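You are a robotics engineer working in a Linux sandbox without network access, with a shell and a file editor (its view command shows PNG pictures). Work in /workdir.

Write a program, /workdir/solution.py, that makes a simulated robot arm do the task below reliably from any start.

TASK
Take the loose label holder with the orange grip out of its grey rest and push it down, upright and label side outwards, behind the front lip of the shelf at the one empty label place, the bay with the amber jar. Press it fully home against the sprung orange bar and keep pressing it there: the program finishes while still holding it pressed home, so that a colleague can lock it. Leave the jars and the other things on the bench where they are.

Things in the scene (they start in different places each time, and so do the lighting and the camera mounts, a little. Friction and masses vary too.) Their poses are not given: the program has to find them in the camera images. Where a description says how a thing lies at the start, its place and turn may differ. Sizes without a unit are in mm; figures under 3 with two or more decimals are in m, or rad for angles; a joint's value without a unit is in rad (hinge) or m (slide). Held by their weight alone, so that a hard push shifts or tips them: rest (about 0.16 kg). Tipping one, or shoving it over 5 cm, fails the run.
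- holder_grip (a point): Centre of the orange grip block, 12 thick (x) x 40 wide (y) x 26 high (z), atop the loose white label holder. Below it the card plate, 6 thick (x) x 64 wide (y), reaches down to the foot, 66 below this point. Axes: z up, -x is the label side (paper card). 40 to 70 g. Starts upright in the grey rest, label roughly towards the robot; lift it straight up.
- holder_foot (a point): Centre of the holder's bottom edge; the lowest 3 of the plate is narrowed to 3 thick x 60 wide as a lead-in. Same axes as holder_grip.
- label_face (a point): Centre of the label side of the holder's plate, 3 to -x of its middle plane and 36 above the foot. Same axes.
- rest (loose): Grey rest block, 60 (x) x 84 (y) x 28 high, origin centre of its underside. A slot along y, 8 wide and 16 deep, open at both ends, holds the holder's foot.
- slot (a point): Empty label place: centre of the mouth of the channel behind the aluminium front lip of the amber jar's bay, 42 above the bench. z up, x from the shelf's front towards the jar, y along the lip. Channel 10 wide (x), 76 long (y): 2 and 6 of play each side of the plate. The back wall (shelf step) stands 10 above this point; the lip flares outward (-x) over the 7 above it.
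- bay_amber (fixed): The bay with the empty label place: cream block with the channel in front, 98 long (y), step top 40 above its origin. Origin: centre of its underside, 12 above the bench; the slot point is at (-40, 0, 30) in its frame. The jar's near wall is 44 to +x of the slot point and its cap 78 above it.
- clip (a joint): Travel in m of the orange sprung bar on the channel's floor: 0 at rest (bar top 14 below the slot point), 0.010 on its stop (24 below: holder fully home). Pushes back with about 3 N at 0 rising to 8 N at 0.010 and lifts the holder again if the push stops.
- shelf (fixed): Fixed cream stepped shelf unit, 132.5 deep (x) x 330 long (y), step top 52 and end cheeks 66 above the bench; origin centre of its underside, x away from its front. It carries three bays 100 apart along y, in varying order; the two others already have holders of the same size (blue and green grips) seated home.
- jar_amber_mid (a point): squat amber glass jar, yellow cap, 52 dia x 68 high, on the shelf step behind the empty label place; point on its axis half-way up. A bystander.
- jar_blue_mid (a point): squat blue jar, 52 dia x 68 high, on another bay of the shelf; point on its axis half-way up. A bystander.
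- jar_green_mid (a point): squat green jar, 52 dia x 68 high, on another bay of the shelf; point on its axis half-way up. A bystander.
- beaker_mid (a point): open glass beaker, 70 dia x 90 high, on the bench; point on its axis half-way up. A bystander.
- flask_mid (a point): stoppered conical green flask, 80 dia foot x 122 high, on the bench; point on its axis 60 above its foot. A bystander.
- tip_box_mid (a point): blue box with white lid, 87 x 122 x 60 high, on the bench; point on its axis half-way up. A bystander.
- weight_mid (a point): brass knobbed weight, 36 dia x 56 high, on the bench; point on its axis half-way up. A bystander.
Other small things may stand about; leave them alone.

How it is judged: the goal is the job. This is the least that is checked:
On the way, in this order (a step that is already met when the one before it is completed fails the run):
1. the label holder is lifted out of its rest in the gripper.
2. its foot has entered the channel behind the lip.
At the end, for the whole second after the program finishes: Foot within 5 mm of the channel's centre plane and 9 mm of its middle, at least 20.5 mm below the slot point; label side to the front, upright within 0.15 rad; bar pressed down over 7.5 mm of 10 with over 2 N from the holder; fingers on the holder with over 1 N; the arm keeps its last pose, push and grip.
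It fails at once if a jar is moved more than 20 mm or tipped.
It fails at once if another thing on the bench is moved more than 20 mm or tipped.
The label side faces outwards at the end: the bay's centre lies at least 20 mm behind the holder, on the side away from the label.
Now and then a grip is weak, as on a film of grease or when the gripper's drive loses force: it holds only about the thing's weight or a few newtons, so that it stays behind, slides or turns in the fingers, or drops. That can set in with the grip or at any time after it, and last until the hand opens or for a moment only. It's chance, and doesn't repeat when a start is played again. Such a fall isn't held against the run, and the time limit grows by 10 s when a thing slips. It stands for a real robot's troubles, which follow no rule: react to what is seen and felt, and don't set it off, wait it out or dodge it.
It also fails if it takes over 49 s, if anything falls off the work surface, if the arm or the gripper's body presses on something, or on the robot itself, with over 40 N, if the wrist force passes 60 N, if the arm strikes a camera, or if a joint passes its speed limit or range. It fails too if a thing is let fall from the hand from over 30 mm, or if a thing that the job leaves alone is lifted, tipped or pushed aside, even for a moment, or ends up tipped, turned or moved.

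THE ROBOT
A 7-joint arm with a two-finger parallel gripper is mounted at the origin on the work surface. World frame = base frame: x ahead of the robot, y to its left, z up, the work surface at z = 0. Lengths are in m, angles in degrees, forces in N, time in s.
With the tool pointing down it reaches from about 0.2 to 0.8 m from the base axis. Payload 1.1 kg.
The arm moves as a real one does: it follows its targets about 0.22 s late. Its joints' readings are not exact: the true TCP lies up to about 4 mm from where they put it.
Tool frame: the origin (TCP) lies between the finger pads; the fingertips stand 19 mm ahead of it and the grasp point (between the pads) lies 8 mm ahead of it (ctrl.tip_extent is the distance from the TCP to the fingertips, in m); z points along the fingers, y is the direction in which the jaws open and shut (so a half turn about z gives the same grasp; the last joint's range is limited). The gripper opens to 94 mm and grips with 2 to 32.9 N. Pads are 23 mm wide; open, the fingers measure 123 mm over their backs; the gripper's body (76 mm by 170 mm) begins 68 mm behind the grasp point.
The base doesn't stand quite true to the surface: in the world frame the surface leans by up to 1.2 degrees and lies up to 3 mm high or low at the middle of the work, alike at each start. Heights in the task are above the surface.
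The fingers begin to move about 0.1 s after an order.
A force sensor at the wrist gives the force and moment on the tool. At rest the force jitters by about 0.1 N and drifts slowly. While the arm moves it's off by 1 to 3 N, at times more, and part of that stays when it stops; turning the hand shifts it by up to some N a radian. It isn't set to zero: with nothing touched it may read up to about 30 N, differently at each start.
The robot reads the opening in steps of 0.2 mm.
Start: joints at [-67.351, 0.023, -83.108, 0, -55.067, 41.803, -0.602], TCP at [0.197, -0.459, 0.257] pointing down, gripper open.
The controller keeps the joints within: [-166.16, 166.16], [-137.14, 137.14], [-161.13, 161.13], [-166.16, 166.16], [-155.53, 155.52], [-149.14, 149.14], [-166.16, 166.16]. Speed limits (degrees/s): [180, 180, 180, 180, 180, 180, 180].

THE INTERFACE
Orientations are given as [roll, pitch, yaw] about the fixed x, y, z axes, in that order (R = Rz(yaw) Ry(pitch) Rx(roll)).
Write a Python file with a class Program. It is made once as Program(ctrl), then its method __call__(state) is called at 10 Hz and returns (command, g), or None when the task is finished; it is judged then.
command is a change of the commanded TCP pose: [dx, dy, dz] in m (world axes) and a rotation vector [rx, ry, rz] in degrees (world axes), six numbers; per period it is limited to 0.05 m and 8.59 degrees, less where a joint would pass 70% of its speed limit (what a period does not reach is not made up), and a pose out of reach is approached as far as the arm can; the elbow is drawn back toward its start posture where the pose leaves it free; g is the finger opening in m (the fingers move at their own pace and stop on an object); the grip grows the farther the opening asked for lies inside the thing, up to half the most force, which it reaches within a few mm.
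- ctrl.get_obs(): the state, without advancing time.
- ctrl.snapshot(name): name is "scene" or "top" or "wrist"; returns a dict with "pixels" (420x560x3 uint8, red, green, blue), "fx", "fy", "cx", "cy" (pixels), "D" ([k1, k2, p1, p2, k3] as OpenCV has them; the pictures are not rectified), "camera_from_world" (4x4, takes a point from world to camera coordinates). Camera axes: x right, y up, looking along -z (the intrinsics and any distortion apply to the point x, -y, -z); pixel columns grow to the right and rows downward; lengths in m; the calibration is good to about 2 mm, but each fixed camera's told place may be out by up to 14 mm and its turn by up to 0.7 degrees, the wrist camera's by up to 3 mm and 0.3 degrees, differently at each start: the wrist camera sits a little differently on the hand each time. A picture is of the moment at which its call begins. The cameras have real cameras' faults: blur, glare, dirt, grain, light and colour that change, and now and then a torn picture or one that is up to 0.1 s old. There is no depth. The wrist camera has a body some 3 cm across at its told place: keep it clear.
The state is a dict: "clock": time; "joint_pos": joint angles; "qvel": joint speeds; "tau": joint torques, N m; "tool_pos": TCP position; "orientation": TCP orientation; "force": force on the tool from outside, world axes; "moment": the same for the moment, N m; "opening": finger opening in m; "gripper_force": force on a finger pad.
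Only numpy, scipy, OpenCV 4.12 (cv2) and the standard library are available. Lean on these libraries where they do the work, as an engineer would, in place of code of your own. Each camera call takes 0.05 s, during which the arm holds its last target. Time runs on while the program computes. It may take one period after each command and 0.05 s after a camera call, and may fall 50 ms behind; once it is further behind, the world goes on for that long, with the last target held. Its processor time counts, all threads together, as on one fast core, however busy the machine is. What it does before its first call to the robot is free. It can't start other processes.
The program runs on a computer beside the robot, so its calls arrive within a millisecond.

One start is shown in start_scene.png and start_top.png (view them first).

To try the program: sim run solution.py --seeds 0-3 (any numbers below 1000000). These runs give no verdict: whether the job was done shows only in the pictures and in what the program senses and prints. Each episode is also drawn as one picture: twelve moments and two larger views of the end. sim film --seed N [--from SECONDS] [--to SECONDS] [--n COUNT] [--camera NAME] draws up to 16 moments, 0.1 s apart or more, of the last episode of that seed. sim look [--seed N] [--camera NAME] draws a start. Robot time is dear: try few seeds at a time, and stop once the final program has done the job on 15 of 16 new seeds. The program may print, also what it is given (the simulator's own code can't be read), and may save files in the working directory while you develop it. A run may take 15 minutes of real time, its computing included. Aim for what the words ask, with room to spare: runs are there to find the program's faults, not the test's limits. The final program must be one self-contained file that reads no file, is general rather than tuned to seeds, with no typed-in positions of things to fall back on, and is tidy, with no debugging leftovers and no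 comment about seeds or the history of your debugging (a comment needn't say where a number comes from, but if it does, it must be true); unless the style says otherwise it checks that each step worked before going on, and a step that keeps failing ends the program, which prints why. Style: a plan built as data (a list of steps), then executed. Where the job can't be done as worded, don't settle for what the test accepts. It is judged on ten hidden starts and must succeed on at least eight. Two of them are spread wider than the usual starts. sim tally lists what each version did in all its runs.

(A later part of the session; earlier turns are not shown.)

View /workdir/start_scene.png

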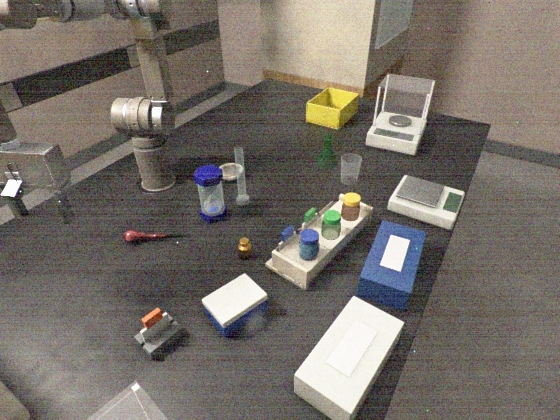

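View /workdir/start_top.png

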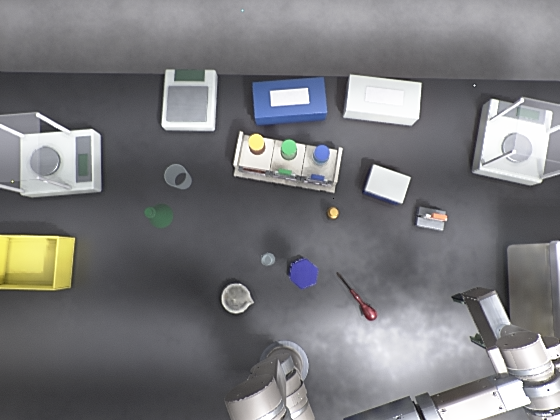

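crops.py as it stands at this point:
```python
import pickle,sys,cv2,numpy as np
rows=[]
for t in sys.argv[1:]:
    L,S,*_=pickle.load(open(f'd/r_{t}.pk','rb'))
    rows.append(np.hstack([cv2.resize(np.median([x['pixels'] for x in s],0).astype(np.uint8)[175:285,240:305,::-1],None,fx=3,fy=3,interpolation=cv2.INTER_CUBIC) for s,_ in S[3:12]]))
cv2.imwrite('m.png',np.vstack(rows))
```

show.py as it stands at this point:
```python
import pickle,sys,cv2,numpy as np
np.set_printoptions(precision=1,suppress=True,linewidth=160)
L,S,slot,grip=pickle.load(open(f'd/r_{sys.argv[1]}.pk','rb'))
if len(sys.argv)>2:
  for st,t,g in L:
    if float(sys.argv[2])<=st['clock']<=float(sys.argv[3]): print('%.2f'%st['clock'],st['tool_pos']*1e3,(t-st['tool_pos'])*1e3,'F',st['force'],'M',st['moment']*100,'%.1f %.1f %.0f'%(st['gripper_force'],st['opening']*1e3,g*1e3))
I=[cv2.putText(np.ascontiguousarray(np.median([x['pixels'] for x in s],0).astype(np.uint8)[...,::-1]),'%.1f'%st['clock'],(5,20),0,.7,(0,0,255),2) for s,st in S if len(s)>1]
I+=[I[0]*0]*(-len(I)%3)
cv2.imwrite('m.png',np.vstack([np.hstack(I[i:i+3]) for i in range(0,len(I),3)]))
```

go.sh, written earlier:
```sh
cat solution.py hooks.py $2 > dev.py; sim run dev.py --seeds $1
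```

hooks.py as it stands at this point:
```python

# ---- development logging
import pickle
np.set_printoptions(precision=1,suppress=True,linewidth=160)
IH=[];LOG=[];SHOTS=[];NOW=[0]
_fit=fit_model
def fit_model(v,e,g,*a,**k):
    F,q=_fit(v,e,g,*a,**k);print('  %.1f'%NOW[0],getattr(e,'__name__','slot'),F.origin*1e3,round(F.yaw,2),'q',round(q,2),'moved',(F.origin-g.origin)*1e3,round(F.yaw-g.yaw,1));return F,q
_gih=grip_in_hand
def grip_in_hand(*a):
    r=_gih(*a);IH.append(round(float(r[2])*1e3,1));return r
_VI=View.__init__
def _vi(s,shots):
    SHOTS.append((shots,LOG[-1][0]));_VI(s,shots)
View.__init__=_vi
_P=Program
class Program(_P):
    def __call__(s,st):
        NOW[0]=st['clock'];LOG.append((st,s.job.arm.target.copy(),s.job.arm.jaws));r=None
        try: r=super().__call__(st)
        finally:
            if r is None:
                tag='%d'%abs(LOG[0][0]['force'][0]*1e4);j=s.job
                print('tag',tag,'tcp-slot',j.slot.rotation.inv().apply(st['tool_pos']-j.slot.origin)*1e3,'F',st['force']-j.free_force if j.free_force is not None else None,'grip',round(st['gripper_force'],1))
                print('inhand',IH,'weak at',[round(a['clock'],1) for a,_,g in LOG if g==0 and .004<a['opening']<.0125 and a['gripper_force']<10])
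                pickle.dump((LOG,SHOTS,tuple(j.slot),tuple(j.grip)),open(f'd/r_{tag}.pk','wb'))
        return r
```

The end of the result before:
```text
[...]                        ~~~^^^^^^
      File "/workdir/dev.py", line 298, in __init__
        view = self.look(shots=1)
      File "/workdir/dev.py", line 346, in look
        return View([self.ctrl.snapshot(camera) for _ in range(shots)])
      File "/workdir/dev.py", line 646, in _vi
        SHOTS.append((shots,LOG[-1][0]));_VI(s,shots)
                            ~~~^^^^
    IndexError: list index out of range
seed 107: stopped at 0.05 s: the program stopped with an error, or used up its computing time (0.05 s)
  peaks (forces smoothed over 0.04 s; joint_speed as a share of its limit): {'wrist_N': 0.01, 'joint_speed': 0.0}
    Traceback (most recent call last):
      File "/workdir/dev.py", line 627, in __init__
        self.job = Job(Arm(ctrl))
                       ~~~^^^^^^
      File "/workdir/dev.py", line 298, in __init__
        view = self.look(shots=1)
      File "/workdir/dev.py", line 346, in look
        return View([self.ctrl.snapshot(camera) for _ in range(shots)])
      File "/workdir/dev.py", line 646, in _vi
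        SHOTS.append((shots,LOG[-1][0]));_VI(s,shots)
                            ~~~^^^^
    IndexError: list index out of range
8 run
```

```bash
cd /workdir; sed -i 's/    SHOTS.append((shots,LOG\[-1\]\[0\]));_VI(s,shots)/    if LOG: SHOTS.append((shots,LOG[-1][0]))\n    _VI(s,shots)/' hooks.py; sh go.sh 100 | tee o.txt; grep -q Pressed o.txt && sh go.sh 101-107
```

```text
seed 100: ran (23.16 s, 0.11 s of it while the program computed)
  peaks (forces smoothed over 0.04 s; joint_speed as a share of its limit): {'wrist_N': 14.49, 'joint_speed': 0.43}
      3.1 grip_edges [ 409.6 -364.5   83.3] -15.93 q 0.91 moved [ 0.8 -0.3  5.3] 4.1
      13.7 slot [611.2 134.6  41.4] -13.8 q 0.94 moved [ 0.4  1.7 -0.6] -0.8
    Pressed home: 9.8 mm of travel on the bar, holding 14.4 N.
    tag 57095 tcp-slot [ 0.8 -0.3 47.7] F [-3.  -1.1 14.4] grip 16.4
    inhand [0.5, 0.5, 0.5, -0.5, 0.5, 0.5, 0.5, 0.5] weak at []
1 run
seed 101: ran (25.07 s, 0.12 s of it while the program computed)
  peaks (forces smoothed over 0.04 s; joint_speed as a share of its limit): {'wrist_N': 12.7, 'joint_speed': 0.37}
      3.1 grip_edges [ 345.2 -284.9   85.9] 31.2 q 0.81 moved [ 0.  -0.8  7.9] 1.2
      12.8 slot [468.   15.2  38.3] 2.29 q 0.97 moved [-0.9  1.1 -3.7] -0.9
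    'press' failed at 17.8 s: the holder slid 5 mm in the fingers; next 'regrip'.
    Pressed home: 10.1 mm of travel on the bar, holding 13.0 N.
    tag 48863 tcp-slot [ 1.7 -0.3 49.5] F [ 0.1 -0.4 13. ] grip 16.4
    inhand [-0.5, -0.5, -0.5, -1.0, -1.0, 4.0, 4.0, -1.0, -1.0, -1.0] weak at []
seed 102: ran (23.57 s, 0.12 s of it while the program computed)
  peaks (forces smoothed over 0.04 s; joint_speed as a share of its limit): {'wrist_N': 14.07, 'joint_speed': 0.39}
      3.8 grip_edges [ 409.7 -179.1   78. ] -14.28 q 0.92 moved [ 0.4 -0.1  0. ] -4.3
      14.1 slot [513.6 280.6  37.3] -5.98 q 0.87 moved [ 0.6  0.5 -4.7] -0.3
    Pressed home: 9.7 mm of travel on the bar, holding 13.9 N.
    tag 48636 tcp-slot [-0.3  0.1 50.3] F [-2.6 -2.1 13.9] grip 16.5
    inhand [0.5, -2.0, -2.0, -2.0, -2.0, -2.0, -2.0, -2.0] weak at [6.2, 6.3, 6.4, 6.5, 6.6, 6.7, 6.8]
seed 103: ran (22.97 s, 0.12 s of it while the program computed)
  peaks (forces smoothed over 0.04 s; joint_speed as a share of its limit): {'wrist_N': 14.71, 'joint_speed': 0.32}
      3.6 grip_edges [ 518.8 -394.1   80. ] -3.44 q 0.79 moved [1.  0.1 2. ] -3.4
      13.6 slot [615.1 -18.4  37.8] 9.82 q 0.98 moved [-0.7  2.6 -4.2] -1.8
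    Pressed home: 9.7 mm of travel on the bar, holding 14.8 N.
    tag 12112 tcp-slot [ 1.7 -0.2 46.8] F [-3.4 -0.3 14.8] grip 16.5
    inhand [1.5, 1.5, 1.5, 1.0, 1.0, 1.5, 1.5, 0.5] weak at []
seed 104: ran (22.77 s, 0.12 s of it while the program computed)
  peaks (forces smoothed over 0.04 s; joint_speed as a share of its limit): {'wrist_N': 12.71, 'joint_speed': 0.4}
      3.3 grip_edges [ 434.6 -354.1   83.2] -8.91 q 0.89 moved [-0.3 -1.   5.2] 1.1
      13.7 slot [567.6 122.6  42.5] -11.15 q 1.0 moved [-0.   0.4  0.5] -0.6
    Pressed home: 9.7 mm of travel on the bar, holding 12.5 N.
    tag 9458 tcp-slot [-0.4 -0.4 48.3] F [-3.  -1.6 12.5] grip 16.4
    inhand [0.0, 0.0, 0.0, -0.5, 0.0, 0.0, 0.0, -0.5] weak at []
seed 105: stopped at 1.45 s: the program stopped with an error, or used up its computing time (1.45 s)
  peaks (forces smoothed over 0.04 s; joint_speed as a share of its limit): {'wrist_N': 0.01, 'joint_speed': 0.0}
    Traceback (most recent call last):
      File "/workdir/dev.py", line 657, in __call__
        print('tag',tag,'tcp-slot',j.slot.rotation.inv().apply(st['tool_pos']-j.slot.origin)*1e3,'F',st['force']-j.free_force if j.free_force is not None else None,'grip',round(st['gripper_force'],1))
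                                   ^^^^^^^^^^^^^^^
    AttributeError: 'NoneType' object has no attribute 'rotation'
    'survey' failed at 0.1 s: the row of three jars is not in sight; next 'survey'.
    'survey' failed at 0.5 s: the row of three jars is not in sight; next 'survey'.
    'survey' failed at 0.8 s: the row of three jars is not in sight; next 'survey'.
    Giving up at 'survey': the row of three jars is not in sight.
seed 106: ran (41.7 s, 0.1 s of it while the program computed)
  peaks (forces smoothed over 0.04 s; joint_speed as a share of its limit): {'wrist_N': 13.53, 'joint_speed': 0.47}
      3.2 grip_edges [ 363.3 -284.4   83.8] -21.01 q 0.94 moved [ 0.3 -0.2  5.8] -1.0
    'lift' failed at 6.7 s: the holder slid -18 mm in the fingers; next 'put back'.
      9.9 grip_edges [ 364.  -281.3   83.4] -20.0 q 0.8 moved [ 0.7  0.1 -0.4] 0.0
    'lift' failed at 14.4 s: the holder slid -20 mm in the fingers; next 'put back'.
      18.7 grip_edges [ 352.9 -276.8   83.7] -19.41 q 0.78 moved [-0.7 -0.   0.3] 0.6
      29.1 slot [550.  168.6  41.7] -1.47 q 0.96 moved [-0.3  0.7 -0.3] 0.2
    'press' failed at 34.0 s: the holder slid -21 mm in the fingers; next 'regrip'.
    Pressed home: 13.2 mm of travel on the bar, holding 13.5 N.
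    tag 4720 tcp-slot [ 0.6 -0.4 49.2] F [-2.8 -1.1 13.5] grip 16.5
    inhand [20.0, 2.0, 20.5, 20.5, 0.5, 20.5, 20.5, 20.5, 0.0, 0.0, 0.0, 0.0, -4.0, -4.0, -4.0] weak at []
seed 107: ran (21.94 s, 0.09 s of it while the program computed)
  peaks (forces smoothed over 0.04 s; joint_speed as a share of its limit): {'wrist_N': 12.01, 'joint_speed': 0.52}
      2.9 grip_edges [ 358.1 -355.2   82.6] -24.6 q 0.95 moved [-0.1 -1.3  4.6] -4.6
      13.1 slot [483.2  62.3  38.9] 6.31 q 0.92 moved [-0.3 -0.2 -3.1] -0.2
    Pressed home: 10.2 mm of travel on the bar, holding 12.5 N.
    tag 3574 tcp-slot [ 1.4 -0.4 46.8] F [-1.8 -0.9 12.5] grip 16.4
    inhand [1.0, 1.0, 1.5, 1.0, 1.0, 1.0, 1.0, 1.0] weak at []
7 run
```

```bash
cd /workdir; sim look --seed 105 --camera top; python3 crops.py 4720 48863; f=$(ls -t pics/look*|head -1); python3 -c "
import cv2;cv2.imwrite('m1.png',cv2.resize(cv2.imread('$f'),None,fx=2.5,fy=2.5,interpolation=cv2.INTER_CUBIC))"; python3 show.py 4720 13 17.5 | cut -c1-120;  python3 show.py 48863 16.8 21 | cut -c1-120; python3 crops.py 4720 48863
```

View /workdir/m1.png

View /workdir/m.png

```text
picture: /workdir/pics/look_30.png
13.05 [ 362.7 -280.3   94.6] [ 1.3 -1.   4.8] F [ 2.6 -1.8  0.3] M [-4.3 -4.1  6.3] 16.4 11.9 0
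13.15 [ 363.5 -281.    97.4] [ 0.5 -0.3  2. ] F [ 1.8 -1.3  0.4] M [-1.4  4.   5.7] 16.4 11.9 0
13.25 [ 363.5 -281.3   98.8] [0.5 0.  0.6] F [ 2.  -1.1  0.1] M [0.7 4.7 5.8] 16.4 11.9 0
13.35 [ 363.7 -281.6   99.4] [ 0.4  0.3 -0.1] F [ 1.8 -1.1 -0.1] M [-0.5  4.4  5.5] 16.4 11.9 0
13.60 [ 363.9 -281.8  100. ] [0.1 0.5 1.5] F [ 1.7 -1.3 -0.2] M [-1.   4.6  5.6] 16.4 11.9 0
13.70 [ 363.9 -281.8  100.9] [0.1 0.5 6.3] F [ 1.7 -1.2 -0.1] M [-2.3  0.4  5.4] 16.4 11.9 0
13.80 [ 363.9 -281.8  103.6] [ 0.1  0.5 10.7] F [ 2.2 -1.6 -0.4] M [-3.4 -3.5  5.5] 16.4 11.9 0
13.90 [ 364.1 -281.9  108.7] [-0.   0.6 12.9] F [ 1.9 -1.5 -0.3] M [-4.  -3.6  6. ] 16.4 11.9 0
14.00 [ 364.2 -282.   115.1] [-0.1  0.7 12.1] F [ 1.9 -1.5 -0. ] M [-4.3 -3.5  5.9] 16.4 11.9 0
14.10 [ 364.3 -282.1  121.4] [-0.3  0.8  7.9] F [ 2.3 -1.7  0.5] M [-2.8 -3.5  5.6] 16.4 11.9 0
14.20 [ 364.4 -282.2  126.2] [-0.4  0.9  3.2] F [ 1.7 -1.9  0.2] M [-3.3 -3.6  5. ] 16.4 11.9 0
14.30 [ 364.3 -282.1  128.7] [-0.3  0.8  0.7] F [ 2.6 -1.9  0. ] M [-3.1 -3.9  6.8] 16.4 11.9 0
14.40 [ 364.1 -281.9  129.5] [-0.   0.7 -0.1] F [ 2.2 -1.5  0.3] M [-4.1 -3.5  5.7] 16.4 11.9 0
14.65 [ 363.9 -281.8  130. ] [ 0.1  0.5 -0.6] F [ 2.1 -1.6  0.1] M [-3.7 -4.1  5.6] 16.4 11.9 0
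14.75 [ 364.  -281.8  130.1] [ 0.1  0.6 -0.7] F [ 2.2 -1.7  0.1] M [-4.3 -3.7  5.9] 16.4 11.9 0
14.85 [ 364.  -281.8  130.1] [ 0.1  0.6 -2.7] F [ 2.3 -1.6  0.2] M [-3.9 -4.2  6.1] 16.4 11.9 0
14.95 [ 364.  -281.8  130.1] [ 0.1  0.6 -4.7] F [ 2.4 -1.6  0.1] M [-3.9 -4.3  6. ] 16.4 11.9 0
15.05 [ 364.  -281.8  130.1] [ 0.1  0.6 -6.7] F [ 2.3 -1.6  0. ] M [-4.3 -4.1  6.2] 16.4 11.9 0
15.15 [ 364.7 -282.4  130.1] [-0.7  1.1 -8.7] F [ 1.9 -1.4  0.2] M [-3.7 -3.8  5.9] 16.4 11.9 0
15.25 [ 365.6 -283.1  129.7] [ -1.5   1.8 -10.4] F [ 2.6 -1.6  0.5] M [-5.1 -4.1  5.8] 16.4 11.9 0
15.35 [ 365.5 -283.   127.3] [-1.4  1.8 -9.9] F [ 2.6 -1.3  0.8] M [-4.5 -4.   4.9] 16.4 11.9 0
15.45 [ 364.8 -282.5  123.4] [-0.7  1.2 -8.1] F [ 2.  -1.5 -0.2] M [-4.  -3.3  5.9] 16.4 11.9 0
15.55 [ 364.3 -282.1  120. ] [-0.3  0.8 -6.6] F [ 2.4 -1.4  0. ] M [-4.5 -3.7  6.5] 16.4 11.9 0
15.65 [ 364.1 -282.   117.2] [-0.1  0.7 -5.8] F [ 2.4 -1.8  0.3] M [-3.8 -3.9  5.7] 16.4 11.9 0
15.75 [ 364.1 -281.9  114.8] [-0.   0.6 -5.5] F [ 1.7 -1.5  0.6] M [-4.2 -4.2  5.3] 16.4 11.9 0
15.85 [ 364.  -281.9  112.7] [ 0.   0.6 -3.3] F [ 2.1 -1.7  0.6] M [-4.9 -3.9  5.9] 16.4 11.9 0
15.95 [ 363.9 -281.8  111.2] [ 0.1  0.5 -1.8] F [ 2.2 -1.6  0.2] M [-4.  -3.2  5.7] 16.4 11.9 0
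16.05 [ 364.  -281.8  110.6] [ 0.1  0.6 -1.2] F [ 2.3 -1.6  0.4] M [-4.1 -3.5  6.1] 16.4 11.9 60
16.15 [ 364.1 -281.9  110.5] [-0.1  0.7 -1.2] F [ 2.3 -1.6  0.8] M [-3.9 -4.2  5.9] 0.0 24.5 60
16.25 [ 364.1 -282.   110.5] [-0.1  0.7 -1.1] F [ 2.3 -1.6  0.9] M [-4.3 -4.5  5.8] 0.0 44.0 60
16.35 [ 364.2 -281.8  110.4] [-0.2  0.5 -1. ] F [ 2.1 -1.6  0.5] M [-4.  -4.   5.5] 0.0 57.7 60
16.45 [ 364.3 -281.5  110.3] [-0.3  0.3 -0.9] F [ 2.2 -1.7  0.9] M [-4.6 -4.   6.5] 0.0 59.7 60
16.55 [ 364.3 -281.5  110.2] [-0.3  0.3 -0.9] F [ 2.2 -1.6  0.9] M [-4.8 -4.1  6.2] 0.0 59.9 60
16.65 [ 364.3 -281.5  110.2] [-0.3  0.3  8.5] F [ 2.2 -1.7  0.9] M [-4.8 -3.5  6.5] 0.0 59.9 60
16.75 [ 363.9 -281.2  110.2] [ 0.1 -0.1 29.1] F [ 2.2 -2.   1. ] M [-6.4 -6.2  5.6] 0.0 60.1 60
16.85 [ 361.3 -279.2  116.1] [ 2.7 -2.1 43.9] F [ 1.3 -1.5 -0.1] M [-1.5 -2.2  5.8] 0.0 60.1 60
16.95 [ 362.8 -280.3  134.3] [ 1.2 -0.9 35. ] F [ 2.9 -1.7  1.2] M [-4.2 -3.7  6.2] 0.0 60.1 60
17.05 [ 364.7 -281.8  153.1] [ 3.3 11.6 22.6] F [ 2.2 -1.5  0.8] M [-5.2 -4.7  5.7] 0.0 60.1 60
17.15 [ 364.6 -280.4  165.7] [12.2 34.3 24. ] F [ 2.6 -2.5  1.3] M [-10.7  -0.9   5.7] 0.0 60.1 60
17.25 [ 368.1 -268.5  176.3] [17.6 46.7 27.3] F [ 1.3 -1.1  1.7] M [-7.2 -2.   5. ] 0.0 60.1 60
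17.35 [ 375.3 -250.1  188.7] [14.4 39.4 21.3] F [ 1.8 -1.4  0.5] M [-2.9 -3.9  5.8] 0.0 60.1 60
17.45 [ 382.2 -232.9  200. ] [ 7.5 22.1 10. ] F [ 2.5 -0.6  1.6] M [ 0.6 -5.6  5.5] 0.0 60.1 60
16.82 [468.3  14.9 113.4] [-0.1  0.3 -3.8] F [ 6.  -7.8 -2.6] M [  5.5  13.1 -38.9] 13.7 11.9 0
16.92 [468.3  14.9 112. ] [-0.1  0.3 -3.8] F [ 5.7 -7.9 -2.9] M [  5.   12.7 -37.4] 13.7 11.9 0
17.02 [468.3  14.9 110.6] [-0.1  0.3 -3.8] F [ 5.5 -7.6 -2.8] M [  5.8  13.2 -38.4] 13.7 11.9 0
17.12 [468.3  14.9 109.2] [-0.1  0.3 -3.8] F [ 5.7 -8.2 -2.4] M [  5.9  13.  -37.8] 13.7 11.9 0
17.22 [468.3  14.9 107.8] [-0.1  0.3 -3.8] F [ 6.  -7.8 -2.4] M [  5.8  13.6 -37.9] 13.7 11.9 0
17.32 [468.3  14.9 106.4] [-0.1  0.3 -3.8] F [ 5.9 -7.9 -2.4] M [  5.1  12.6 -38.1] 13.7 11.9 0
17.42 [468.3  14.9 105. ] [-0.1  0.3 -3.8] F [ 5.7 -8.  -2.7] M [  6.   13.2 -37.3] 13.7 11.9 0
17.52 [468.4  14.9 103.9] [-0.2  0.3 -4.1] F [ 5.6 -7.9 -0.6] M [  6.1  23.  -38.5] 13.7 11.9 0
17.62 [468.4  14.9 102.6] [-0.2  0.3 -4.2] F [ 5.4 -7.9 -0.9] M [  4.6  24.7 -38.3] 13.7 11.9 0
17.72 [468.4  14.9 101. ] [-0.2  0.3 -4. ] F [ 5.4 -7.9 -0.6] M [  4.6  22.9 -38.4] 13.7 11.9 0
17.82 [468.4  14.9  99.6] [-0.2  0.3 -4. ] F [ 5.5 -8.   0.6] M [  4.5  28.4 -38.6] 16.5 11.9 0
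18.22 [468.3  14.9  96.8] [-0.2  0.3 -0.2] F [ 4.9 -8.3  1.9] M [ -0.8  33.6 -38.6] 16.5 11.9 0
18.32 [468.3  14.9  96.8] [-0.2  0.3  0.8] F [ 4.9 -8.3  2. ] M [ -1.1  34.5 -38.6] 16.5 11.9 0
18.42 [468.3  14.9  96.8] [-0.2  0.3  1.8] F [ 4.9 -8.2  2. ] M [ -0.6  34.2 -38.7] 16.5 11.9 0
18.52 [468.3  14.9  96.8] [-0.2  0.3  2.8] F [ 4.9 -8.4  2. ] M [ -1.  34. -38.] 16.5 11.9 0
18.62 [468.3  14.9  96.8] [-0.2  0.3  3.8] F [ 6.1 -8.4  2. ] M [  0.9   4.5 -38.2] 16.5 11.9 0
18.72 [468.1  14.9  96.9] [0.  0.3 4.7] F [ 7.3 -8.2  1.9] M [  3.7 -26.4 -38.4] 16.5 11.9 0
18.82 [467.5  14.9  96.9] [0.6 0.3 5.7] F [ 7.7 -8.1  1.5] M [  6.7 -34.9 -39.7] 16.5 11.9 0
18.92 [467.6  14.9  98.6] [0.6 0.3 5. ] F [ 7.6 -8.   0.6] M [  8.6 -24.1 -38.8] 16.5 11.9 0
19.02 [467.5  14.9 100.7] [0.6 0.3 3.9] F [ 7.9 -8.1 -3.4] M [  6.7 -31.2 -42.9] 16.5 11.9 0
19.12 [467.5  14.9 102.1] [0.6 0.3 2.5] F [ 7.6 -8.2 -3.4] M [  6.3 -31.1 -42.5] 16.5 11.9 34
19.22 [466.3  14.9 103.3] [1.8 0.3 1.3] F [ 5.7 -8.4 -2.1] M [  4.5  13.6 -37.9] 0.0 24.5 34
19.32 [466.9  14.9 104.2] [1.2 0.3 0.4] F [ 6.  -8.1 -2.3] M [  4.   12.8 -38.5] 0.0 32.8 34
19.42 [467.4  14.9 104.8] [ 0.8  0.3 -0.2] F [ 5.8 -8.1 -2.1] M [  5.   13.3 -38.4] 0.0 33.8 34
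19.52 [467.6  14.9 105.1] [ 0.6  0.3 -0.5] F [ 5.7 -8.2 -2.2] M [  4.1  13.6 -38.8] 0.0 34.0 34
19.62 [467.7  14.9 105.2] [ 0.5  0.3 -0.7] F [ 5.8 -8.  -2.4] M [  4.4  14.  -38.4] 0.0 34.0 34
19.72 [467.7  14.9 105.2] [ 0.4  0.3 -1.1] F [ 5.6 -8.1 -2.3] M [  4.5  13.2 -38.3] 0.0 34.0 34
19.82 [467.7  14.9 105.2] [ 0.4  0.3 -1.4] F [ 5.9 -8.  -2.4] M [  4.3  13.6 -38.1] 0.0 34.0 34
19.92 [467.7  14.9 105.2] [ 0.4  0.3 -1.6] F [ 5.7 -8.1 -2.4] M [  4.3  12.9 -38.6] 0.0 34.0 34
20.02 [467.7  14.9 105.2] [ 0.4  0.3 -1.6] F [ 5.8 -8.1 -2.4] M [  4.7  14.2 -38.5] 0.0 34.0 34
20.12 [467.7  14.9 105.2] [ 0.4  0.3 -1.6] F [ 5.7 -7.9 -2.2] M [  4.1  13.8 -38.5] 0.0 34.0 34
20.22 [467.7  14.9 105.2] [ 0.4  0.3 -1.6] F [ 5.9 -8.  -2.4] M [  4.3  13.2 -38.4] 0.0 34.0 34
20.32 [467.8  14.9 105.2] [ 0.4  0.3 -1.6] F [ 5.7 -7.9 -2.2] M [  4.4  14.2 -38.4] 0.0 34.0 34
20.42 [468.2  14.9 105.3] [-0.1  0.3 -1.6] F [ 5.6 -7.8 -2.2] M [  4.3  13.4 -38.1] 0.0 34.0 0
20.52 [468.4  14.9 105.3] [-0.3  0.3 -1.7] F [ 5.8 -8.  -2.4] M [  4.2  13.7 -37.7] 0.0 21.3 0
20.62 [468.6  14.9 105.3] [-0.5  0.3 -1.7] F [ 5.7 -7.8 -1.5] M [  4.   18.3 -37.8] 16.4 11.9 0
20.72 [468.6  14.9 105.3] [-0.5  0.2 -1.7] F [ 5.5 -8.  -1.4] M [  4.9  18.  -38.1] 16.4 11.9 0
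```

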